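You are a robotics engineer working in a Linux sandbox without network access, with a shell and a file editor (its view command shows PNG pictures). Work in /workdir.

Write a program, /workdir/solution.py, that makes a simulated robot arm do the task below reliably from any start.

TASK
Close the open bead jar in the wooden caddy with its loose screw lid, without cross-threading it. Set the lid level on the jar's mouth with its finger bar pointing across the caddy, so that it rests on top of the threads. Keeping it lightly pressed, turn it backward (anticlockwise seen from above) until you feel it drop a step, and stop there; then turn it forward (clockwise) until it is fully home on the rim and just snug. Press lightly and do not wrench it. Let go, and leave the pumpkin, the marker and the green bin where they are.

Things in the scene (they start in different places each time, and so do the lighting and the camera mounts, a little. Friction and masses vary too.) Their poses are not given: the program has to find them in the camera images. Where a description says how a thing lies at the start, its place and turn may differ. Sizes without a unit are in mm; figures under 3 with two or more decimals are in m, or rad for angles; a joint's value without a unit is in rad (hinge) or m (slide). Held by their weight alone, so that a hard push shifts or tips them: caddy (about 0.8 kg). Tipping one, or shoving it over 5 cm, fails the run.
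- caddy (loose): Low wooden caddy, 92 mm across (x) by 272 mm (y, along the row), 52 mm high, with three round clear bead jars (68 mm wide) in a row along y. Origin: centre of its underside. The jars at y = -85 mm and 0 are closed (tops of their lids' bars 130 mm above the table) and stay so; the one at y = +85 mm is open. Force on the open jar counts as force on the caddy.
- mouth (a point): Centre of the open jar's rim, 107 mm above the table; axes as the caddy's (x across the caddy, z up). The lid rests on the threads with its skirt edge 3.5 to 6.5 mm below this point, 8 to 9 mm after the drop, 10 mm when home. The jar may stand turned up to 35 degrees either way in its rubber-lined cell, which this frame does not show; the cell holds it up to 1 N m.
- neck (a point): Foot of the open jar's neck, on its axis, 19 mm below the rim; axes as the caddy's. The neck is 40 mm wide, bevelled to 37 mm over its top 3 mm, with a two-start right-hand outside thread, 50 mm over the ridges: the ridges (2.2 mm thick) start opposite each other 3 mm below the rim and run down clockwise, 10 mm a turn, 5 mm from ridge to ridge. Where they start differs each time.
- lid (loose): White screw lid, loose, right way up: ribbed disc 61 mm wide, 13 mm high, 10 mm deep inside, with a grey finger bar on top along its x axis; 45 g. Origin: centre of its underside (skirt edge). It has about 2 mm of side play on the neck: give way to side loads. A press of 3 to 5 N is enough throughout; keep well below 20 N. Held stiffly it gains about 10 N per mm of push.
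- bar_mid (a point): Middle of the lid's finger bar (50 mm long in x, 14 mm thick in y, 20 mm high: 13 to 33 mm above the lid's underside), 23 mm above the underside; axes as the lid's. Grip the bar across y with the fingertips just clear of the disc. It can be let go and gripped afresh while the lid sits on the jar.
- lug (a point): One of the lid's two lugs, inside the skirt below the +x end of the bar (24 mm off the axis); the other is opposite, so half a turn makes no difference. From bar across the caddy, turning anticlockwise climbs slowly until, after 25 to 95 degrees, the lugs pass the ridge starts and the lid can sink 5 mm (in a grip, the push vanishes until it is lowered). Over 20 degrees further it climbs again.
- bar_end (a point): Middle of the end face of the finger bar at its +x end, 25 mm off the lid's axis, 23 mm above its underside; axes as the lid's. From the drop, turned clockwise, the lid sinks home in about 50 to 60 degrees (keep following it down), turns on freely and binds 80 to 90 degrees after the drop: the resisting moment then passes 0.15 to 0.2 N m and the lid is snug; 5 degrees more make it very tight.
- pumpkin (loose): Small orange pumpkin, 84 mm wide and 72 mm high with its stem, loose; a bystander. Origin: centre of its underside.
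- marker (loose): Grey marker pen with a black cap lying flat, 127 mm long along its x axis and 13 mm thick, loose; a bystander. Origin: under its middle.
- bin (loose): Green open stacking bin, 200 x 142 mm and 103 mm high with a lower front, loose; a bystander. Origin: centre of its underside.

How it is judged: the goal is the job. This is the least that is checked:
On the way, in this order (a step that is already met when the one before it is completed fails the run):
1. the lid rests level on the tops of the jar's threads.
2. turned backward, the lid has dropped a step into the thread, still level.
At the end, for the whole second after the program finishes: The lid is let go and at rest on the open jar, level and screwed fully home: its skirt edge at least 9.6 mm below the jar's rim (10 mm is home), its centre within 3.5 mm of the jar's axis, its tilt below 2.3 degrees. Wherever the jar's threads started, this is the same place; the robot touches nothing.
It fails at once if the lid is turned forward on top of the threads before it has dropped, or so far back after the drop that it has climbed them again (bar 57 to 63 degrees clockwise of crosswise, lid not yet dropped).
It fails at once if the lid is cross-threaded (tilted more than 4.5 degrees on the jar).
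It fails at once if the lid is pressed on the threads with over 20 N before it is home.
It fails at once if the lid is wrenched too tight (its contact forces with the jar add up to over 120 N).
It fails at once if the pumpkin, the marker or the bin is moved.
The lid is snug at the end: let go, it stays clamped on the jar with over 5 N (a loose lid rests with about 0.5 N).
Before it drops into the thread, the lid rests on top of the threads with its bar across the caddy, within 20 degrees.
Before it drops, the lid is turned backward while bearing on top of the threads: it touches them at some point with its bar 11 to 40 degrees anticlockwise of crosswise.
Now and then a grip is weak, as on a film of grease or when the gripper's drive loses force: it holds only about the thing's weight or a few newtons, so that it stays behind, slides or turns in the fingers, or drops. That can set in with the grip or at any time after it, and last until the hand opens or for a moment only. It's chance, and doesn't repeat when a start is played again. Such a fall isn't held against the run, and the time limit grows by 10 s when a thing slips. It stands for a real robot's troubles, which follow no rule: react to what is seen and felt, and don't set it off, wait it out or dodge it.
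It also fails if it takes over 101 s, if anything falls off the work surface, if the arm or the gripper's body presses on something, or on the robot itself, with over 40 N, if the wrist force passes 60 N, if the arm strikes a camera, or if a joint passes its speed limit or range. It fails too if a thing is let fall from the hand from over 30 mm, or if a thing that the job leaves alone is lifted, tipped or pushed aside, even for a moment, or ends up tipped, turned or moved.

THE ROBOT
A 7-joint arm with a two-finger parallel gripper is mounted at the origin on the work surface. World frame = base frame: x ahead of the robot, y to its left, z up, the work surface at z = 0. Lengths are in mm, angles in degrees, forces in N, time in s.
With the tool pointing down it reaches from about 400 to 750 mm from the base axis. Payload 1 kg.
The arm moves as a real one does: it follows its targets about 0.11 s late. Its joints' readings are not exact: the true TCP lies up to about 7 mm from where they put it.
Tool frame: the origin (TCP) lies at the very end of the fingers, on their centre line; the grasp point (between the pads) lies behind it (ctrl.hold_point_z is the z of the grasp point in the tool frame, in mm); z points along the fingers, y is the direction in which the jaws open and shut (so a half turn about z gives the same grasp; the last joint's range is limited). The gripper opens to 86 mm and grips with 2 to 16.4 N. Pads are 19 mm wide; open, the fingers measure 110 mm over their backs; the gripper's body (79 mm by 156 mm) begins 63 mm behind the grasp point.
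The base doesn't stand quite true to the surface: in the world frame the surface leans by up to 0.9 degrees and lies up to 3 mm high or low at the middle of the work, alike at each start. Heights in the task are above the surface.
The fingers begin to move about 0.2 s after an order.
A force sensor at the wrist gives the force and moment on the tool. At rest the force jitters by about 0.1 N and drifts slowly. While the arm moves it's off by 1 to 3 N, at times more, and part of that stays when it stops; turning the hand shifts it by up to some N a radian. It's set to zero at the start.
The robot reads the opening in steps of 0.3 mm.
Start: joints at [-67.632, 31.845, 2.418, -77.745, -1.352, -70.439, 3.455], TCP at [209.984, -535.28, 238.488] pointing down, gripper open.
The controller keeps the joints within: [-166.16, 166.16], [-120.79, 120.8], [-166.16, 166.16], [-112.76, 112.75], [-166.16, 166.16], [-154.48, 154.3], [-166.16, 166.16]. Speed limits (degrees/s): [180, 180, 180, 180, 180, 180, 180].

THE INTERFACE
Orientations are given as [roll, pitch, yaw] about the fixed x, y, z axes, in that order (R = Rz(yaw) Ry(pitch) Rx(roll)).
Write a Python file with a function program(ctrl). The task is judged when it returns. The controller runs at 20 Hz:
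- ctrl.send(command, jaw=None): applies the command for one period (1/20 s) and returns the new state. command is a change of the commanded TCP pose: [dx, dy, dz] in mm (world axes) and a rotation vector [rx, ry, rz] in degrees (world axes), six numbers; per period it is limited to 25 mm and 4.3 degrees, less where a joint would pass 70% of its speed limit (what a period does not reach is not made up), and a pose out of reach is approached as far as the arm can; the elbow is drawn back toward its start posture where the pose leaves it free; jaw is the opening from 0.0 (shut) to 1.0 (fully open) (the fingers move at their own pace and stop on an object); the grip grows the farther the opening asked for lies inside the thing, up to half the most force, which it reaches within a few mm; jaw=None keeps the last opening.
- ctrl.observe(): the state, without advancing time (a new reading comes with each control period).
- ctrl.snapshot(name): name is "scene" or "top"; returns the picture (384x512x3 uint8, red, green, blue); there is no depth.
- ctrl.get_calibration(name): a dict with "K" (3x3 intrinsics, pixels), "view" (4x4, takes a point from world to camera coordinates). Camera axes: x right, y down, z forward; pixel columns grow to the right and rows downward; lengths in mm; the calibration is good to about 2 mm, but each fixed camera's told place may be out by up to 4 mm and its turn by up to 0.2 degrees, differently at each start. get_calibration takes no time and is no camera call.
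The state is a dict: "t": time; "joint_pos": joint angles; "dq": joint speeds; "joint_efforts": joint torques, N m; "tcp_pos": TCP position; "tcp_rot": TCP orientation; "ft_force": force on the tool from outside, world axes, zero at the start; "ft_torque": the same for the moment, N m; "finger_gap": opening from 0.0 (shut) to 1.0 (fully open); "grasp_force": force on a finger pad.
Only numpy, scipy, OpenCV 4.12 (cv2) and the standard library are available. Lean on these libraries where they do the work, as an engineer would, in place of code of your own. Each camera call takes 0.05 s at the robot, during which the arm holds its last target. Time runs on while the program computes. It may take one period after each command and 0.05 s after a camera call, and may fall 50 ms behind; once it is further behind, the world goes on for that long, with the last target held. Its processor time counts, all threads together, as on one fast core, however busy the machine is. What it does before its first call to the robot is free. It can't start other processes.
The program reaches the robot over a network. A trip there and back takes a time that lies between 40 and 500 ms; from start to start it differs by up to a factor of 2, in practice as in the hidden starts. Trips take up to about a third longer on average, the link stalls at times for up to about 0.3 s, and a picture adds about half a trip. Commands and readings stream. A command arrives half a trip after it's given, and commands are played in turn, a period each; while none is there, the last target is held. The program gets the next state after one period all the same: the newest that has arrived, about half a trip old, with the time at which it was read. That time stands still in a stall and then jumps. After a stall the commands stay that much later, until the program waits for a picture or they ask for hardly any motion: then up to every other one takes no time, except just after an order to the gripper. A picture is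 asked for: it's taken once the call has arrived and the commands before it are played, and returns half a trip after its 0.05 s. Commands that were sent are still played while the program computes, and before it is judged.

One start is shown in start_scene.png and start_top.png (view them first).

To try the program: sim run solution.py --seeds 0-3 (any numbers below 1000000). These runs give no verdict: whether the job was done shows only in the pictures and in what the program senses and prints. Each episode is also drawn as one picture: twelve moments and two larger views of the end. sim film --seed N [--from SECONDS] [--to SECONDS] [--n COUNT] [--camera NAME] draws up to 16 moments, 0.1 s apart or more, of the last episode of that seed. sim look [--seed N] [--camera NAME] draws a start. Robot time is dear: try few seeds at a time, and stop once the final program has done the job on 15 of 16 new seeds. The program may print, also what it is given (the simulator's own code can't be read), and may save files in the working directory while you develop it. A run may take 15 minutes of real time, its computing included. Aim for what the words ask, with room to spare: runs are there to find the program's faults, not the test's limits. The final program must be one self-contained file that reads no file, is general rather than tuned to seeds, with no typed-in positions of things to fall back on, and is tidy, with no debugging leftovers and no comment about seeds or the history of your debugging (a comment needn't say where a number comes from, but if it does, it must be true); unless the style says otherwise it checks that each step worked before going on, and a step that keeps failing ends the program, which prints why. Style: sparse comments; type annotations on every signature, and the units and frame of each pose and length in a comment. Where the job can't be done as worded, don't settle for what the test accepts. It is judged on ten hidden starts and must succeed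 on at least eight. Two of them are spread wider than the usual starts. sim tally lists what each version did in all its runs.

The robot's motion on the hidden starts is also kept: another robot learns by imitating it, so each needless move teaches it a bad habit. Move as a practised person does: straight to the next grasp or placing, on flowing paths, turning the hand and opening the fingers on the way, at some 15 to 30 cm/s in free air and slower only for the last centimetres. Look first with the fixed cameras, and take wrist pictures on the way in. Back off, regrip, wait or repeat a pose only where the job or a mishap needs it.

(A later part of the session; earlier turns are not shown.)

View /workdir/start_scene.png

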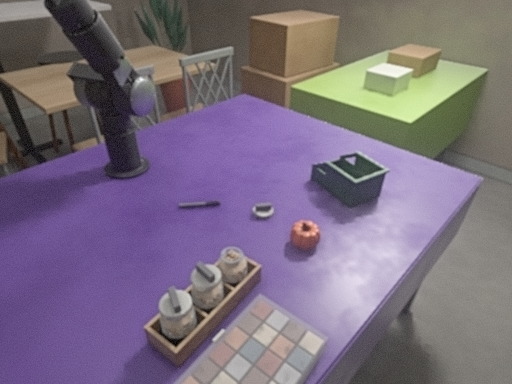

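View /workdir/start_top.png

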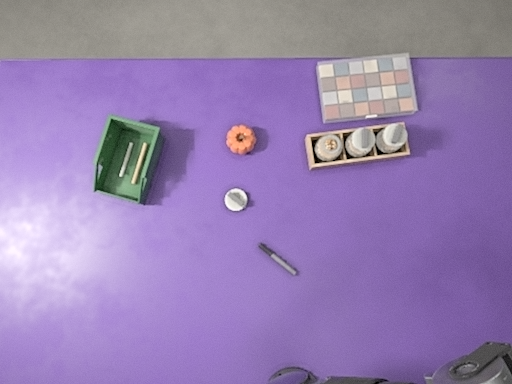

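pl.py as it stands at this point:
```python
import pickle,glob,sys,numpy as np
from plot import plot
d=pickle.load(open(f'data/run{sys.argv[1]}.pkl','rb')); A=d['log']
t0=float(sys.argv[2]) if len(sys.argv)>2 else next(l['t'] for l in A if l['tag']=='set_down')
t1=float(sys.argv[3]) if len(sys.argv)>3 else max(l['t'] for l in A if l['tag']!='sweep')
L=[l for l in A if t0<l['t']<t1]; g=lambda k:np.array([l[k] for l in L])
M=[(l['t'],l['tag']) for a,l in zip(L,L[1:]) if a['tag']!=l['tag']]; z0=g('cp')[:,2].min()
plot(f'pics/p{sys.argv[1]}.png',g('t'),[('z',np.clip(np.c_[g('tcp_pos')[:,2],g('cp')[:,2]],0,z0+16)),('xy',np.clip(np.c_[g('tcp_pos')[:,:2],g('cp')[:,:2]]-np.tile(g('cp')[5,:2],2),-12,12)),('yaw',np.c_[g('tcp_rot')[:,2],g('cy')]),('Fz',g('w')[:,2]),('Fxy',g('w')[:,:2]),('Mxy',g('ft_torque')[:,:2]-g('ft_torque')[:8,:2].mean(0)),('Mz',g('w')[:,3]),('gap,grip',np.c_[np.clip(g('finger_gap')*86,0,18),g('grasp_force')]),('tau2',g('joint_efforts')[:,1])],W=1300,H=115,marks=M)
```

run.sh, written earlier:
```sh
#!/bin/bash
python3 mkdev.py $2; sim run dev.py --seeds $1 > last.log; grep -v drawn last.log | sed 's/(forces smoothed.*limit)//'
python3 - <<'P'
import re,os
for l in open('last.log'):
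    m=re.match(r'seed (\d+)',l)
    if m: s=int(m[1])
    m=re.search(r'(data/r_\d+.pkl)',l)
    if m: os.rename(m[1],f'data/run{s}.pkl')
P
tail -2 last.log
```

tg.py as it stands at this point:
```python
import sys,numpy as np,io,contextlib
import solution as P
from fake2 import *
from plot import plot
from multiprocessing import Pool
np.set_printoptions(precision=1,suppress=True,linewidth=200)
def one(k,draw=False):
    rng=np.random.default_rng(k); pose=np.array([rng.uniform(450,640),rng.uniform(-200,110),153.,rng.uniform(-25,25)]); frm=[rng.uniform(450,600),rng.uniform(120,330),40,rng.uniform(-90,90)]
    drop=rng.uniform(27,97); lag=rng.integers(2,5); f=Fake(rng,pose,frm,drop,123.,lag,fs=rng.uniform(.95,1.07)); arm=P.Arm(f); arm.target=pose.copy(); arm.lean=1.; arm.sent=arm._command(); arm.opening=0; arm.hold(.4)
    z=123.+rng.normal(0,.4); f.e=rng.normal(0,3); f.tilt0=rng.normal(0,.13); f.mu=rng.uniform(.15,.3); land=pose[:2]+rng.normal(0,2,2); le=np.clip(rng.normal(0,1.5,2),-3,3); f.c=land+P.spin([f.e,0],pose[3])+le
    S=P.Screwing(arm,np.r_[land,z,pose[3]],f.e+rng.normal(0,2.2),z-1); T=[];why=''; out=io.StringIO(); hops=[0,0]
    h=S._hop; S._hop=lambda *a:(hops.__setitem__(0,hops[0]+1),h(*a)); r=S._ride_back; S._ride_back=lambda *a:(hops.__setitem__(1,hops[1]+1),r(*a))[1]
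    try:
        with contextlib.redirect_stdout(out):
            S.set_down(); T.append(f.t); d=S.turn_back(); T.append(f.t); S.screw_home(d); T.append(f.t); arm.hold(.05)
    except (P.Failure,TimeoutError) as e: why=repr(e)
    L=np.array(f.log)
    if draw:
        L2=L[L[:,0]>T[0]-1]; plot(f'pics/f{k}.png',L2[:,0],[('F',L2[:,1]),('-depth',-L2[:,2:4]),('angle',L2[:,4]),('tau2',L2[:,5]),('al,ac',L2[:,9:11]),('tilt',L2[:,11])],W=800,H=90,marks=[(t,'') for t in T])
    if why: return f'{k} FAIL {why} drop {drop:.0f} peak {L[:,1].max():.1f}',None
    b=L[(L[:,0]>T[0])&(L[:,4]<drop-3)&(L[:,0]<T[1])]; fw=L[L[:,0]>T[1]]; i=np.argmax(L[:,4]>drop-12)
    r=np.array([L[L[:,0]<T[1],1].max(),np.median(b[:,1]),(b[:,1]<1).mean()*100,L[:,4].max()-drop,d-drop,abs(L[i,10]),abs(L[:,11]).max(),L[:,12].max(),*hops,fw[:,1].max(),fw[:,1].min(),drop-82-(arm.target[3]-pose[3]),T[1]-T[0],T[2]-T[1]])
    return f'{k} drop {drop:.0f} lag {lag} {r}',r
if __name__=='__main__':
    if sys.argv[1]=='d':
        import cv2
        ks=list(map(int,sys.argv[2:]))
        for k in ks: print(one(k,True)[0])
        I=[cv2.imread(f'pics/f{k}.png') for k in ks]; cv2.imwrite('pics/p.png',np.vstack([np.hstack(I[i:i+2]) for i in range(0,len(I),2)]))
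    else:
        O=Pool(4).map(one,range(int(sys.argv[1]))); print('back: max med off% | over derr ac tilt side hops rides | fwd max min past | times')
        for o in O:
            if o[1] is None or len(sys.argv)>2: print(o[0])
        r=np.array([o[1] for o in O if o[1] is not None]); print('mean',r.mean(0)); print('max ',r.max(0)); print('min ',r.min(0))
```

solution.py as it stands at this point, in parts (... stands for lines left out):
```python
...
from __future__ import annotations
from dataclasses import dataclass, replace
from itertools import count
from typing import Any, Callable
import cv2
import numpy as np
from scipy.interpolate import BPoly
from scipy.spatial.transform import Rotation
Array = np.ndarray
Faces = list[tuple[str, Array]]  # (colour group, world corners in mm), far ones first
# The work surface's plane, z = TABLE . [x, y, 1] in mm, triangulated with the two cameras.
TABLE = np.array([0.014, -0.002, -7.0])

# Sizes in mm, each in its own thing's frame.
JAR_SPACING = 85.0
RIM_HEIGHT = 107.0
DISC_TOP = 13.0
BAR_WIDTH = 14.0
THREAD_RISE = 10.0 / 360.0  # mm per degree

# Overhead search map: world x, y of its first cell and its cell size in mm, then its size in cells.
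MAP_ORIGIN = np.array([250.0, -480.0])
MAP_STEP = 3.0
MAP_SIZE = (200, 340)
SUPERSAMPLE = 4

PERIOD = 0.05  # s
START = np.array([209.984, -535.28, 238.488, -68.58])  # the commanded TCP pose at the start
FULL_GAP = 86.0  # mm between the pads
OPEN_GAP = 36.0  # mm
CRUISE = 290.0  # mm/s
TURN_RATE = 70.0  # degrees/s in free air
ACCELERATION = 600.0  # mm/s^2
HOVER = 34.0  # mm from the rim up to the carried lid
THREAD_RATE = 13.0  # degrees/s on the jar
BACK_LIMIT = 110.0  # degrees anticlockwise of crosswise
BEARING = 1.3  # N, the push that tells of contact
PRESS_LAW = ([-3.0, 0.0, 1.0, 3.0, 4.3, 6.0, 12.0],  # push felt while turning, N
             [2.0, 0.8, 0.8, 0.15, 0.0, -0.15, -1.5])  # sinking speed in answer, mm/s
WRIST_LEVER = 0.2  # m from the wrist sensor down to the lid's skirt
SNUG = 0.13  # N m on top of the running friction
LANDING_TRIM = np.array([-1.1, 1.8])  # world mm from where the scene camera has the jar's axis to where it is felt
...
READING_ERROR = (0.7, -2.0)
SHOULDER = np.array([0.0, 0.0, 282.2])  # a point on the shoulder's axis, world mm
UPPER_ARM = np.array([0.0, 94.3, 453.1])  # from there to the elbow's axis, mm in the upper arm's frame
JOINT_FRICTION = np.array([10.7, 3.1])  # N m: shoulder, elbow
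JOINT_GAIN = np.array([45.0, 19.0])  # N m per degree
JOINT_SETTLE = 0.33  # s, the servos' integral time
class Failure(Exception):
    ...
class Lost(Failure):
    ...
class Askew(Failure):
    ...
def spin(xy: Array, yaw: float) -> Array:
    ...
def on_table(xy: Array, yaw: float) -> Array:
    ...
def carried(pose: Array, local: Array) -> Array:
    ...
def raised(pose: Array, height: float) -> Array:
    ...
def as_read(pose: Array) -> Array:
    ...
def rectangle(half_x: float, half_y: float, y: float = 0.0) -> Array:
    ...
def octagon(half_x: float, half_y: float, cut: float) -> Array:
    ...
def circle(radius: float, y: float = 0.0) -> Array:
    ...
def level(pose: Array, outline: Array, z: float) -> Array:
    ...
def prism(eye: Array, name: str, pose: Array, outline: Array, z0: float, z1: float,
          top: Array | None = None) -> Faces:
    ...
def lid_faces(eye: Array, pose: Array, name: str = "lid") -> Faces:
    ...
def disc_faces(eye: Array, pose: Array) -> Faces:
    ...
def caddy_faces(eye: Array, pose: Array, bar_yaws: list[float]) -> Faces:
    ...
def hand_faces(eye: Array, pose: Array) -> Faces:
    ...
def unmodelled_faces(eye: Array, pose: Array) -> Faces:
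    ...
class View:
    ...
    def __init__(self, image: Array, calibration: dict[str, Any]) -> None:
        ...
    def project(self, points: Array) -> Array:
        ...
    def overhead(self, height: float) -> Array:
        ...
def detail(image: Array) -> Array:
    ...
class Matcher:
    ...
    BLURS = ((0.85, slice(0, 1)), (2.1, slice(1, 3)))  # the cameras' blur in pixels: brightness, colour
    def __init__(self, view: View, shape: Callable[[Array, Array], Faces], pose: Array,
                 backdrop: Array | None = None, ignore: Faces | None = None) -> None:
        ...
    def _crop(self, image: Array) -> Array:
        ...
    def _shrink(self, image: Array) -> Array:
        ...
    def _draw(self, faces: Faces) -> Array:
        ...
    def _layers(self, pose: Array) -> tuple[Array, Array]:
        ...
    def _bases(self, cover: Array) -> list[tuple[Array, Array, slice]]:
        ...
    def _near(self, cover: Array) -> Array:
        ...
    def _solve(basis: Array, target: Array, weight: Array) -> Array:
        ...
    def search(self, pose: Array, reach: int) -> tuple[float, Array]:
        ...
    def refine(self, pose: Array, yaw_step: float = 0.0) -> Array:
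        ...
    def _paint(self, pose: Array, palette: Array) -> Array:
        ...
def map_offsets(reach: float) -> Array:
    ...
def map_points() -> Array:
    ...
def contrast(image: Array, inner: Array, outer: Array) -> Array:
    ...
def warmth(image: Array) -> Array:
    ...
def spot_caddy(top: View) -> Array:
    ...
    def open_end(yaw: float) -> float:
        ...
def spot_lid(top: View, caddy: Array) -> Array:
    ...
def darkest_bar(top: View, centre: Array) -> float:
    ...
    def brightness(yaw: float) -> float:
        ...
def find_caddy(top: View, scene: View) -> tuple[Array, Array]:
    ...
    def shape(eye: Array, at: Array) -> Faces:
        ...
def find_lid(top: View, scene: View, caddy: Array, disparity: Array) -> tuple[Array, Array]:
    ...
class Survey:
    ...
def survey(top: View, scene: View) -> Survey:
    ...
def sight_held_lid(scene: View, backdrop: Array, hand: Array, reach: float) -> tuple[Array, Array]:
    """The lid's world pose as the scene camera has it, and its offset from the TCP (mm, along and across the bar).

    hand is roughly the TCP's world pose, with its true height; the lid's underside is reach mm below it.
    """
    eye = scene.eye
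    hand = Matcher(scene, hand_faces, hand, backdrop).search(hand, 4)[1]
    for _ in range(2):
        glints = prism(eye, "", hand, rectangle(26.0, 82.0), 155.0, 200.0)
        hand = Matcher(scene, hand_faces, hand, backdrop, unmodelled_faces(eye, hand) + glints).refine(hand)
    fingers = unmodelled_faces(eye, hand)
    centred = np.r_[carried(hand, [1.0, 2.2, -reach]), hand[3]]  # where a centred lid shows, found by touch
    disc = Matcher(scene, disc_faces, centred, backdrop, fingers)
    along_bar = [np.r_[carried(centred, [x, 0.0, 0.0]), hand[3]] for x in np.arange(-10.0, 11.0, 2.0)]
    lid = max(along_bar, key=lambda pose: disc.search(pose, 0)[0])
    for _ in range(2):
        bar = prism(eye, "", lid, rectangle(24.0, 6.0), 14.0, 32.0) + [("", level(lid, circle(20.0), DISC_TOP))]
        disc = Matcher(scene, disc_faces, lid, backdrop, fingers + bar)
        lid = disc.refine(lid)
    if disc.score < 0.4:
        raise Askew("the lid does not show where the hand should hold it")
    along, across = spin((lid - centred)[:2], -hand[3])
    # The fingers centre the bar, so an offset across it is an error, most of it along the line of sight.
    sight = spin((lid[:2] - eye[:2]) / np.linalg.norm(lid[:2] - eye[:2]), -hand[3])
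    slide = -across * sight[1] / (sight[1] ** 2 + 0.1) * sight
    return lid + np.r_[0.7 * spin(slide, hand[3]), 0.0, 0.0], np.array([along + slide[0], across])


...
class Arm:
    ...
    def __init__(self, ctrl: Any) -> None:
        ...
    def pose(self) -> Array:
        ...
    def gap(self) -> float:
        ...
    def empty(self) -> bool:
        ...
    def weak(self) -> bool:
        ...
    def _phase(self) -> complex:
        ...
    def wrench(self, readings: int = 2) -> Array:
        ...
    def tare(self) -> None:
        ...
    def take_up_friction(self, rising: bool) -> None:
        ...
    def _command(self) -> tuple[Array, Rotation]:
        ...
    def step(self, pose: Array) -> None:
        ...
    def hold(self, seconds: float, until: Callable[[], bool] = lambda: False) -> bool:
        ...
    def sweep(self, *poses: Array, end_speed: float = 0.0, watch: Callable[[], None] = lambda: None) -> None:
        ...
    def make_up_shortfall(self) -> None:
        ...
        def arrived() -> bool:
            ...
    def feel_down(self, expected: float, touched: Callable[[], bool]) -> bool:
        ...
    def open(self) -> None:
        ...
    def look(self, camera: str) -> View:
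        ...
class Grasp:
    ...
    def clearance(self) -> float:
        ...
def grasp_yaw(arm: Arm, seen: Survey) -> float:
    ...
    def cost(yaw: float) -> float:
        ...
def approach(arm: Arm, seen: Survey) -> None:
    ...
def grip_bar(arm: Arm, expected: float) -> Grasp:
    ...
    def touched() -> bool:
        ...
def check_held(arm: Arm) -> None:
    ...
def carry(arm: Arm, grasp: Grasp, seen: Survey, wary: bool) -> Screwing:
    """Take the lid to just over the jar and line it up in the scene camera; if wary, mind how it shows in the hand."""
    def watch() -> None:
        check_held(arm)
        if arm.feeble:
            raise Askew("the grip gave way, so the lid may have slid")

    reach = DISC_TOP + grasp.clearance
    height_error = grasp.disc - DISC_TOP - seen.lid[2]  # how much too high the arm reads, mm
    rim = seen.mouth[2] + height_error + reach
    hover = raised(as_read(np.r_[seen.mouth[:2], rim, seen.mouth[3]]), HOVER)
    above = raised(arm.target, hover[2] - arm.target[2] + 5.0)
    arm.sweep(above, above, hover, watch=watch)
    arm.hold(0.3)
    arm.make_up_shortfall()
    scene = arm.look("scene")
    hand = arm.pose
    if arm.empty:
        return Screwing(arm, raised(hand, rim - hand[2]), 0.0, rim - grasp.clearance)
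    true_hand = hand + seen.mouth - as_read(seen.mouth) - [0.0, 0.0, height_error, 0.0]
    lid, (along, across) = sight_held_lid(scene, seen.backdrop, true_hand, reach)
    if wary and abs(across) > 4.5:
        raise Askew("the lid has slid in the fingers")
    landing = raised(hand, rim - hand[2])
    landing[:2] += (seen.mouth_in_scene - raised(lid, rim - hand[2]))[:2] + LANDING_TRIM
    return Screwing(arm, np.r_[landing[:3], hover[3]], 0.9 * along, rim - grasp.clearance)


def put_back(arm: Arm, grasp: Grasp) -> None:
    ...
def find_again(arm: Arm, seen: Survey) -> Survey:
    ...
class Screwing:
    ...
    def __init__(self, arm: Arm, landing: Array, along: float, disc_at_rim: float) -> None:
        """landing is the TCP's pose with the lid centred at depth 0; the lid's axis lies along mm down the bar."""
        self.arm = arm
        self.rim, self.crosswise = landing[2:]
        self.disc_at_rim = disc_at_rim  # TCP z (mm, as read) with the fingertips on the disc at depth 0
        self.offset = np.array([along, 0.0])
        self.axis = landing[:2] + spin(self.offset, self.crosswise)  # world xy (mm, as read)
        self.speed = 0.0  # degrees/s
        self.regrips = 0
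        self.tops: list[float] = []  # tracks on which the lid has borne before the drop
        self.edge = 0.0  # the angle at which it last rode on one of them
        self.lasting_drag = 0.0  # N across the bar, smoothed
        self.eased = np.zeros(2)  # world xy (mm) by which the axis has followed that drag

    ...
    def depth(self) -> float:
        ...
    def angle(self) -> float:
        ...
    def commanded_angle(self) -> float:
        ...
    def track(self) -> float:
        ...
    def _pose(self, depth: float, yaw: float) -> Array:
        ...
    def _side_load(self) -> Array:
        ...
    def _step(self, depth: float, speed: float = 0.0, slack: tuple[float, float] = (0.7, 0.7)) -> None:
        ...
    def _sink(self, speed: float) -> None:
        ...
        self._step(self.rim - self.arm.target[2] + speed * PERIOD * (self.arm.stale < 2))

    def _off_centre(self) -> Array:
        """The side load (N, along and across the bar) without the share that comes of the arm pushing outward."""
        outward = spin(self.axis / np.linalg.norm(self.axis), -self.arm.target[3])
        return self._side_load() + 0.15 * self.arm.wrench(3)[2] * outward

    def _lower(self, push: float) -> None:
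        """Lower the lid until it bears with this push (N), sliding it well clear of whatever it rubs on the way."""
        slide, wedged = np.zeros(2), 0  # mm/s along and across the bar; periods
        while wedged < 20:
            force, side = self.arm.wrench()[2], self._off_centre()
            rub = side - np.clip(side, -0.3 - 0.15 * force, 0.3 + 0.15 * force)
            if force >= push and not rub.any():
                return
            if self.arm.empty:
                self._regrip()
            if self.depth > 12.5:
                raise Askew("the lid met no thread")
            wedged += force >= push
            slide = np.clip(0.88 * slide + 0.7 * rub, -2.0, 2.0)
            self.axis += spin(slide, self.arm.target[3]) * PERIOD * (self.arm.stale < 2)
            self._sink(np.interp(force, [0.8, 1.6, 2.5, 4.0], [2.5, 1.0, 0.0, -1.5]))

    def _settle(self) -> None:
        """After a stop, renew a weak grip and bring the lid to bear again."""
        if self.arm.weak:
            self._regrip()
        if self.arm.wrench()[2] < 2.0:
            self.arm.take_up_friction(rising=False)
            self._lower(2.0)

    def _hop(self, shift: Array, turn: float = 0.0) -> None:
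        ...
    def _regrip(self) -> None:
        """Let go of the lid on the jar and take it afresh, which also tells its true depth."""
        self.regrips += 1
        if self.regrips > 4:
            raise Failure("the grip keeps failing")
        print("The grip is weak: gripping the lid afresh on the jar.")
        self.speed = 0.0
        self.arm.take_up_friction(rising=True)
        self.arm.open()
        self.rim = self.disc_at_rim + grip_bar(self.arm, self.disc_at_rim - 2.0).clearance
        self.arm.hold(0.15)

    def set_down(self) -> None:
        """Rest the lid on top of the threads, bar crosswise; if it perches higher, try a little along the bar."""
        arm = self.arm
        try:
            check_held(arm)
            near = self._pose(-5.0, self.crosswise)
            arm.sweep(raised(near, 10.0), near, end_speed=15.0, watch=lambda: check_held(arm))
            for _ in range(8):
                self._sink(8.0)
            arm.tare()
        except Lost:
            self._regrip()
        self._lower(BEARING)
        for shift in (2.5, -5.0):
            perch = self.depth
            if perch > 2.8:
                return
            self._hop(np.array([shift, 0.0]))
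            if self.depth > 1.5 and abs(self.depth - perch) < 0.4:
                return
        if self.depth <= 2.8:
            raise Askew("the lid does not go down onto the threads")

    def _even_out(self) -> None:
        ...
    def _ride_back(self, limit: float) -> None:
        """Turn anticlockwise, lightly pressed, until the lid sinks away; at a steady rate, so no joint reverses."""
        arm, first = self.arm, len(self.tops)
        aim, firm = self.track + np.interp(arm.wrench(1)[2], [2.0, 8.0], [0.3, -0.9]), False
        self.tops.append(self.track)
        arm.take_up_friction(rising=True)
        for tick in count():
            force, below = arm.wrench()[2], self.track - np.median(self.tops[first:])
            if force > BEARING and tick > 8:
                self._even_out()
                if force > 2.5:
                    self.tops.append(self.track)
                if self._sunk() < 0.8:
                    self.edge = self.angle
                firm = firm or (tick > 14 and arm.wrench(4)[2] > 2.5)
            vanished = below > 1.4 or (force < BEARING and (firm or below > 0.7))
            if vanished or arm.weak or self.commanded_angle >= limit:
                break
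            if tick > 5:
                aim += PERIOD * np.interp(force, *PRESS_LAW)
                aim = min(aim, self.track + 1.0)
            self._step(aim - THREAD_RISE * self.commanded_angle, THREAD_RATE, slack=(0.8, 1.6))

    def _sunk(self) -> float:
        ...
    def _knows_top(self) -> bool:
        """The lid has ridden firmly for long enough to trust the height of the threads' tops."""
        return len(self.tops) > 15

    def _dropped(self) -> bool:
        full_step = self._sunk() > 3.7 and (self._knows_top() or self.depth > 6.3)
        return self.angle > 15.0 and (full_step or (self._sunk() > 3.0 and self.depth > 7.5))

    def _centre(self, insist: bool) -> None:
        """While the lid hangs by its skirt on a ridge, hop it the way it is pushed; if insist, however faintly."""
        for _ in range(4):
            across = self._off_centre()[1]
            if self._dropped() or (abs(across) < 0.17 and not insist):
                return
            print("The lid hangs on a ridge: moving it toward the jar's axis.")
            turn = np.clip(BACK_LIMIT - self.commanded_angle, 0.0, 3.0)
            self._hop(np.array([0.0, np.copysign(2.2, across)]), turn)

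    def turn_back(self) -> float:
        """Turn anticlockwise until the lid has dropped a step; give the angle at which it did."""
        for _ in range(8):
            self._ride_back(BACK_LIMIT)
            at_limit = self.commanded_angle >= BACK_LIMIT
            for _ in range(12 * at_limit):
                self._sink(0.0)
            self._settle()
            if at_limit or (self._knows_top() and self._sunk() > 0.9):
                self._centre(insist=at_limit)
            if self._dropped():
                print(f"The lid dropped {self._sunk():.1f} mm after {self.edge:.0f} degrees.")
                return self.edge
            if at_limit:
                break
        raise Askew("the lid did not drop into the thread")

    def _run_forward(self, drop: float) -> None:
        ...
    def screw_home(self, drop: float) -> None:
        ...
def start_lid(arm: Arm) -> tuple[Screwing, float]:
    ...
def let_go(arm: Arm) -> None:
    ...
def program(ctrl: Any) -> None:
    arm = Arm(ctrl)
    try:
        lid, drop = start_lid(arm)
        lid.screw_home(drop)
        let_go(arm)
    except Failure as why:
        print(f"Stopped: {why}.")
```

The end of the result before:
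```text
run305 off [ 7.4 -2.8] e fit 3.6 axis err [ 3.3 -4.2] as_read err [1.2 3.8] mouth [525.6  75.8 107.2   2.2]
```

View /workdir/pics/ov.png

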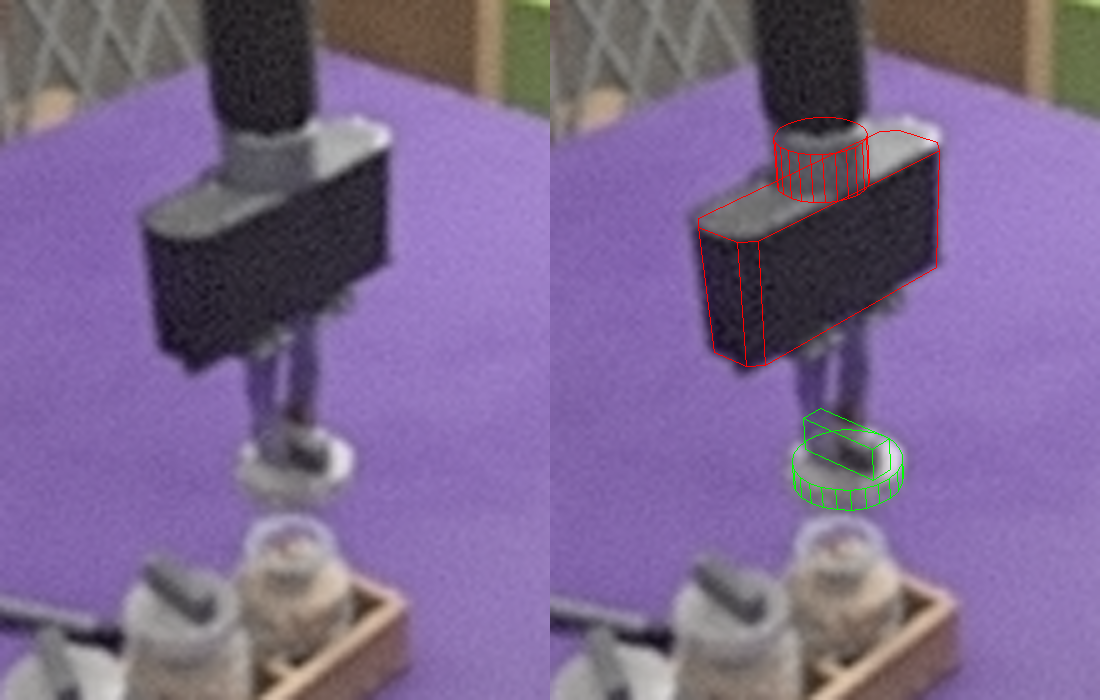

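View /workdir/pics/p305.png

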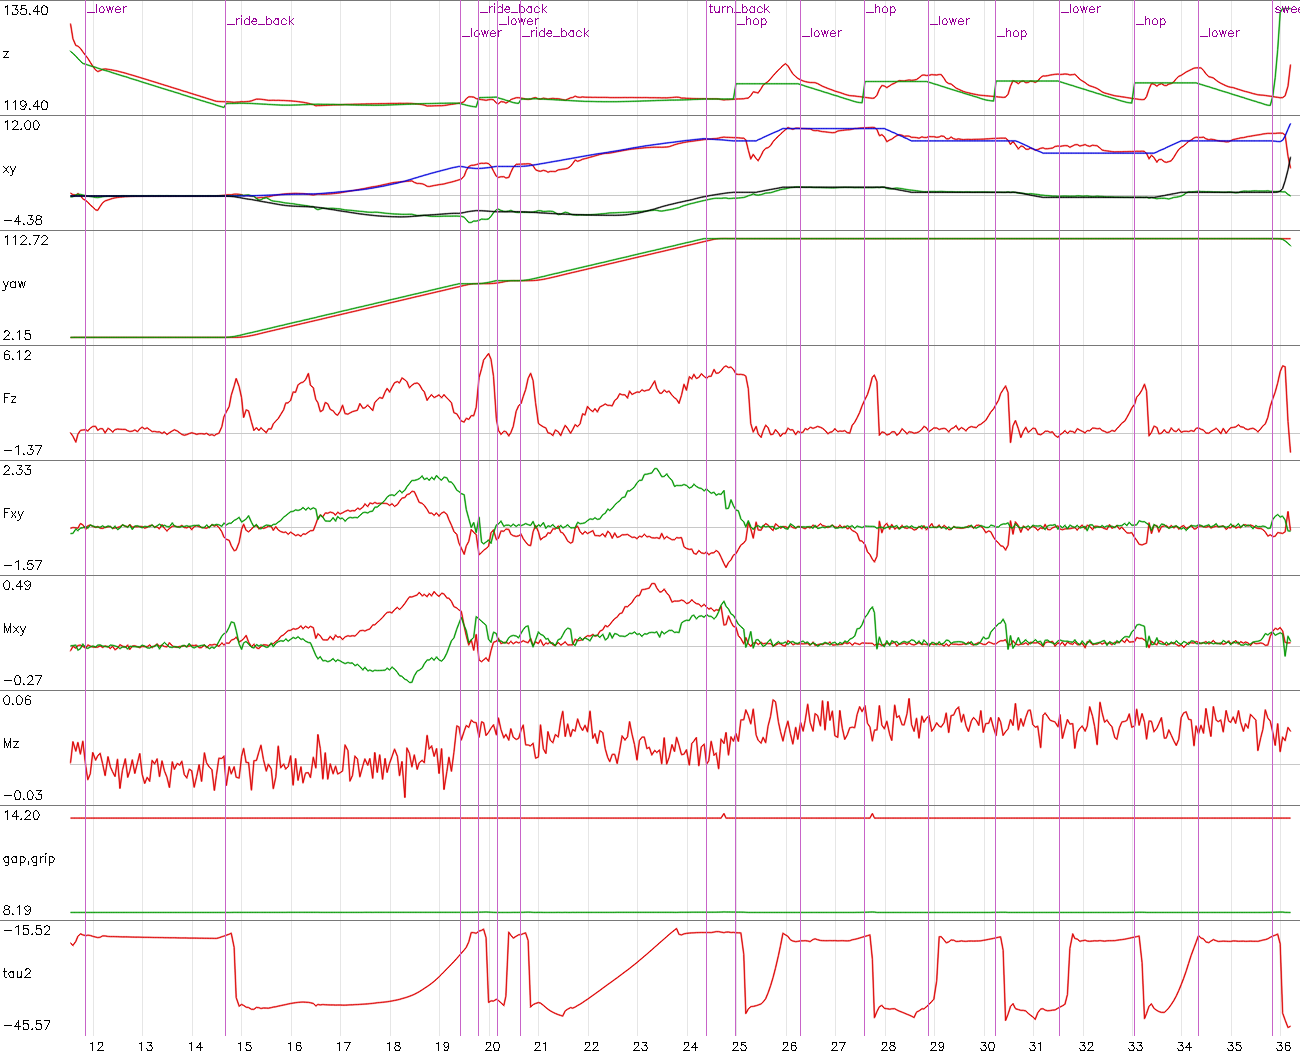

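```bash
cd /workdir && export OMP_NUM_THREADS=1; cp solution.py old4.py; python3 - <<'P'
s=open('solution.py').read()
def rep(a,b):
    global s
    assert s.count(a)==1,(s.count(a),a); s=s.replace(a,b)
def between(a,b,new):
    global s
    i=s.index(a); j=s.index(b,i); s=s[:i]+new+s[j:]
rep("0.9 * along","0.75 * along"); rep("[1.0, 2.2, -reach]","[1.5, 2.2, -reach]")
rep("BAR_WIDTH = 14.0\n","BAR_WIDTH = 14.0\nPAD_WIDTH = 19.0\n")
rep("        self.lasting_drag = 0.0","        self.slide = np.zeros(2)  # mm/s along and across the bar\n        self.lasting_drag = 0.0")
between("    def _lower(","    def _settle",'''    def _slide_clear(self, side: Array, pressed: float) -> bool:
        """Slide away from a side load (N, along and across the bar), and on toward the middle of the play.

        Tells whether the load is more than a lug that is pressed this hard (N) accounts for.
        """
        rub = side - np.clip(side, -0.3 - 0.15 * pressed, 0.3 + 0.15 * pressed)
        self.slide = np.clip(0.88 * self.slide + 0.7 * rub, -2.0, 2.0)
        self.axis += spin(self.slide, self.arm.target[3]) * PERIOD * (self.arm.stale < 2)
        return bool(rub.any())

    def _lower(self, push: float) -> None:
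        """Lower the lid until it bears with this push (N) and rubs on nothing."""
        wedged = 0  # periods
        while wedged < 20:
            force = self.arm.wrench()[2]
            if not self._slide_clear(self._off_centre(), force) and force >= push:
                return
            if self.arm.empty:
                self._regrip()
            if self.depth > 12.5:
                raise Askew("the lid met no thread")
            wedged += force >= push
            self._sink(np.interp(force, [0.8, 1.6, 2.5, 4.0], [2.5, 1.0, 0.0, -1.5]))

''')
rep('''        self.speed = 0.0
        self.arm.take_up_friction(rising=True)
        self.arm.open()
        self.rim = self.disc_at_rim + grip_bar(self.arm, self.disc_at_rim - 2.0).clearance
        self.arm.hold(0.15)
''','''        arm, sense, self.speed = self.arm, np.sign(self.speed), 0.0
        arm.hold(0.35)
        prised = np.degrees(np.arctan(max(0.0, arm.gap - BAR_WIDTH) / PAD_WIDTH))  # how far the bar has stayed behind
        arm.take_up_friction(rising=True)
        arm.open()
        arm.sweep(self._pose(self.rim - arm.target[2], arm.target[3] - sense * prised))
        self.rim = self.disc_at_rim + grip_bar(arm, self.disc_at_rim - 2.0).clearance
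        arm.hold(0.15)
''')
rep("self.track - np.median(self.tops[first:])","self.track - np.percentile(self.tops[first:], 30)")
rep('''            if force > BEARING and tick > 8:
''','''            if tick > 8:
                # A lug that runs into the neck was brought there by an offset across the bar, so mend that too.
                side = self._side_load()[0] * np.array([1.0, np.clip(self.angle / 40.0, 0.0, 0.9)])
                self._slide_clear(side, force + 1.0)
            if force > BEARING and tick > 8:
''')
between("    def _centre","    def turn_back",'''    def _centre(self, insist: bool) -> None:
        """The lid hangs by its skirt on a ridge: hop it across, the way it is pushed or, if insist, to either side."""
        place = 0  # hops from where it hung
        tried = {place}
        for _ in range(4):
            across = self._off_centre()[1]
            if self._dropped() or (abs(across) < 0.17 and not insist):
                return
            print("The lid hangs on a ridge: feeling for the jar's axis.")
            side = int(np.copysign(1, across if abs(across) > 0.17 or not place else place))
            goal = min(set(range(-2, 3)) - tried, key=lambda k: abs(k - place - side) + 3 * ((k - place) * side < 0))
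            self._hop(np.array([0.0, 2.2 * (goal - place)]), np.clip(BACK_LIMIT - self.commanded_angle, 0.0, 3.0))
            place = goal
            tried.add(place)
        if not self._dropped():
            self._hop(np.array([0.0, -2.2 * place]))

''')
rep('''        for _ in range(8):
            self._ride_back(BACK''','''        hangs = 0
        for _ in range(8):
            self._ride_back(BACK''')
rep("                self._centre(insist=at_limit)","                hangs += 1\n                self._centre(insist=at_limit or hangs > 1)")
rep('''        lid.screw_home(drop)
        let_go(arm)
''','''        try:
            lid.screw_home(drop)
        finally:
            let_go(arm)
''')
open('solution.py','w').write(s)
P
sed -i 's/f.e+rng.normal(0,2.2)/f.e+rng.normal(0,2.6)/' tg.py; python3 tg.py 200; cp old4.py /tmp/solution.py; cp tg.py /tmp; cd /tmp; python3 tg.py 200
```

```text
back: max med off% | over derr ac tilt side hops rides | fwd max min past | times
mean [ 6.3  4.9  3.5 11.1  3.3  1.6  0.6  1.4  0.1  1.1  5.7  3.2  8.9  8.7  8. ]
max  [12.2  5.9 37.8 60.8 16.4  6.7  1.4  3.7  3.   2.  10.4  4.3 12.2 18.8 11.7]
min  [ 5.1  2.6  0.   2.7 -4.   0.   0.1  0.2  0.   1.   5.   0.   4.6  4.8  7.1]
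back: max med off% | over derr ac tilt side hops rides | fwd max min past | times
mean [ 6.3  4.9  3.5 11.5  3.4  1.6  0.6  1.5  0.2  1.1  5.7  3.1  8.8  8.9  8. ]
max  [12.2  5.9 37.8 60.8 15.7  7.   1.5  6.1  5.   2.  10.3  4.5 12.2 25.3 11.8]
min  [ 5.1  2.6  0.   2.7 -4.   0.   0.1  0.2  0.   1.   5.   0.   4.6  4.8  7.1]
```

```bash
cd /workdir && export OMP_NUM_THREADS=1; python3 - <<'P'
s=open('solution.py').read()
def rep(a,b):
    global s
    assert s.count(a)==1,(s.count(a),a); s=s.replace(a,b)
rep("pressed: float) -> bool:","pressed: float, skew: float = 0.0) -> bool:")
rep("        Tells whether the load is more","        skew is the share of a slide along the bar that is also made across it.\n        Tells whether the load is more")
rep("0.88 * self.slide + 0.7 * rub,","0.88 * self.slide + 0.7 * (rub + [0.0, skew * rub[0]]),")
rep('''                side = self._side_load()[0] * np.array([1.0, np.clip(self.angle / 40.0, 0.0, 0.9)])
                self._slide_clear(side, force + 1.0)
''','''                self._slide_clear(self._side_load() * [1.0, 0.0], force + 1.0, np.clip(self.angle / 40.0, 0.0, 0.8))
''')
open('solution.py','w').write(s)
P
python3 tg.py 200 v >/tmp/o; tail -3 /tmp/o; grep FAIL /tmp/o; cat /tmp/o | tr -d '[]' | awk '$2=="drop" && ($9>28)' | tee /tmp/bad; python3 tg.py d $(sort -k9 -n -r /tmp/bad | head -4 | cut -d' ' -f1)
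```

View /workdir/pics/p.png

```text
mean [ 6.3  4.9  3.5 11.1  3.3  1.6  0.6  1.4  0.1  1.1  5.7  3.1  8.9  8.7  8. ]
max  [12.2  5.9 37.8 60.8 16.4  6.7  1.4  3.7  3.   2.  10.6  4.3 12.2 18.8 11.7]
min  [ 5.1  2.6  0.   2.7 -4.   0.   0.1  0.2  0.   1.   5.   0.   4.6  4.8  7.1]
19 drop 82 lag 2  5.6  5.   2.3 28.5  8.1  5.7  0.8  3.1  1.   2.  10.6  0.7 10.6 15.   9.5
55 drop 76 lag 2  5.2  5.   2.6 33.9  3.1  2.8  0.6  3.   0.   2.   5.9  0.   8.4 12.2  9.7
106 drop 50 lag 2  5.2  5.   3.9 60.8  7.5  1.9  1.   3.1  3.   2.   8.4  0.3  8.2 18.8 11.7
115 drop 71 lag 4  5.9  5.   1.8 39.4  7.9  3.5  0.5  2.   0.   2.   5.8  2.1 10.1 11.6 10.3
154 drop 64 lag 2  5.3  5.   0.  46.8  1.9  2.3  1.   1.9  2.   2.   5.   2.8  9.2 16.7 10.8
181 drop 81 lag 3  5.6  5.1  1.6 29.5  4.2  0.3  1.   1.1  0.   2.   5.1  3.7 10.9 11.5  9.6
106 drop 50 lag 2 [ 5.2  5.   3.9 60.8  7.5  1.9  1.   3.1  3.   2.   8.4  0.3  8.2 18.8 11.7]
154 drop 64 lag 2 [ 5.3  5.   0.  46.8  1.9  2.3  1.   1.9  2.   2.   5.   2.8  9.2 16.7 10.8]
115 drop 71 lag 4 [ 5.9  5.   1.8 39.4  7.9  3.5  0.5  2.   0.   2.   5.8  2.1 10.1 11.6 10.3]
55 drop 76 lag 2 [ 5.2  5.   2.6 33.9  3.1  2.8  0.6  3.   0.   2.   5.9  0.   8.4 12.2  9.7]
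```

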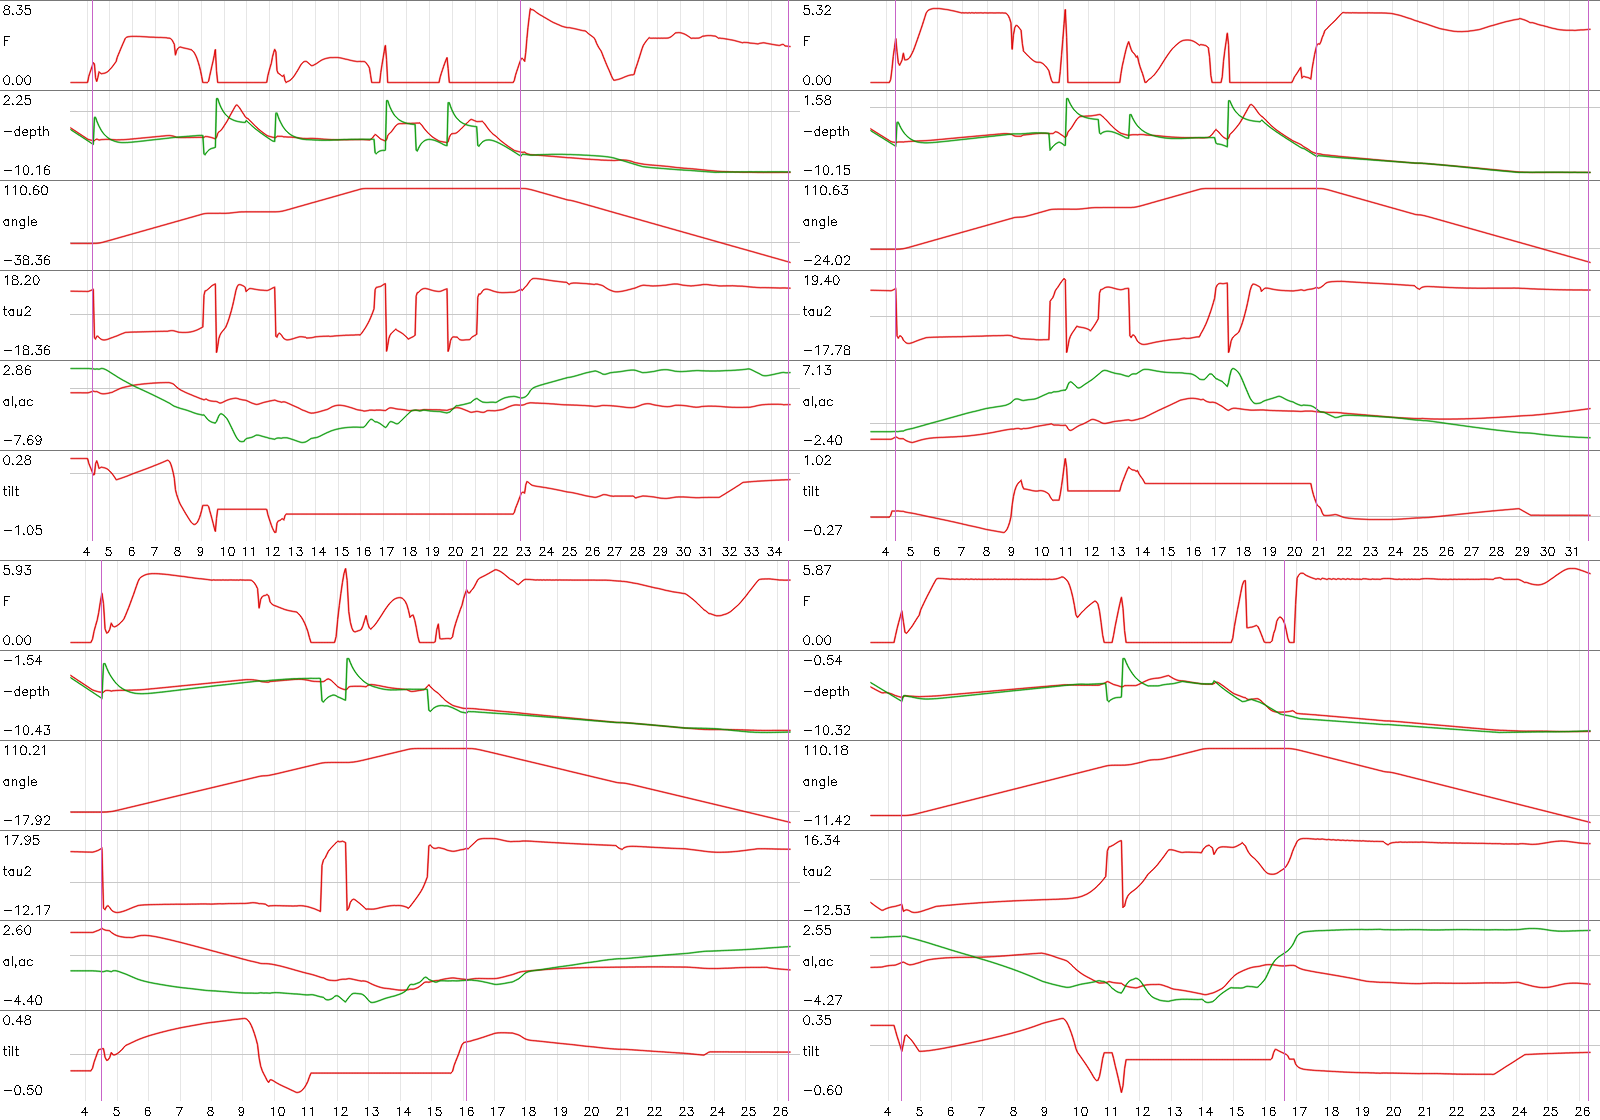

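```bash
cd /workdir && export OMP_NUM_THREADS=1; python3 - <<'P'
s=open('solution.py').read()
def rep(a,b):
    global s
    assert s.count(a)==1,(s.count(a),a); s=s.replace(a,b)
rep("arm, first = self.arm, len(self.tops)\n","arm, first = self.arm, len(self.tops)\n        sag = 0.7 if self._knows_top() else 1.3  # mm that the lid may sink while it still bears\n")
rep("below > 1.4 or","below > sag or")
open('solution.py','w').write(s)
P
python3 tg.py 200; ./run.sh 305,200; python3 pl.py 305
```

View /workdir/pics/p305.png

```text
back: max med off% | over derr ac tilt side hops rides | fwd max min past | times
mean [ 6.3  4.9  3.5 11.   3.3  1.6  0.6  1.4  0.1  1.1  5.7  3.2  8.9  8.7  8. ]
max  [12.2  5.9 37.8 44.7 16.4  6.7  1.4  3.7  3.   2.  10.6  4.3 12.2 16.3 10.5]
min  [ 5.1  2.6  0.   2.7 -4.   0.   0.1  0.2  0.   1.   5.   0.   4.6  4.8  7.1]
seed 305: ran (33.15 s, 0.75 s of it while the program computed)
  peaks : {'wrist_N': 5.11, 'joint_speed': 0.42}
  printed:
    The lid dropped 3.5 mm after 59 degrees.
    The lid is snug 105 degrees on, 10.2 mm below the rim.
    data/r_1799235165548459966.pkl
seed 200: ran (36.23 s, 0.71 s of it while the program computed)
  peaks : {'wrist_N': 7.15, 'joint_speed': 0.29}
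  printed:
    Putting the lid back: the grip gave way, so the lid may have slid.
    Looking for the lid: the lid has left the fingers.
    The lid dropped 4.7 mm after 68 degrees.
    The lid is snug 82 degrees on, 9.9 mm below the rim.
    data/r_1799235175440746687.pkl
2 run
seed 305 drawn, picture: /workdir/pics/film_80_305.png
2 run
```

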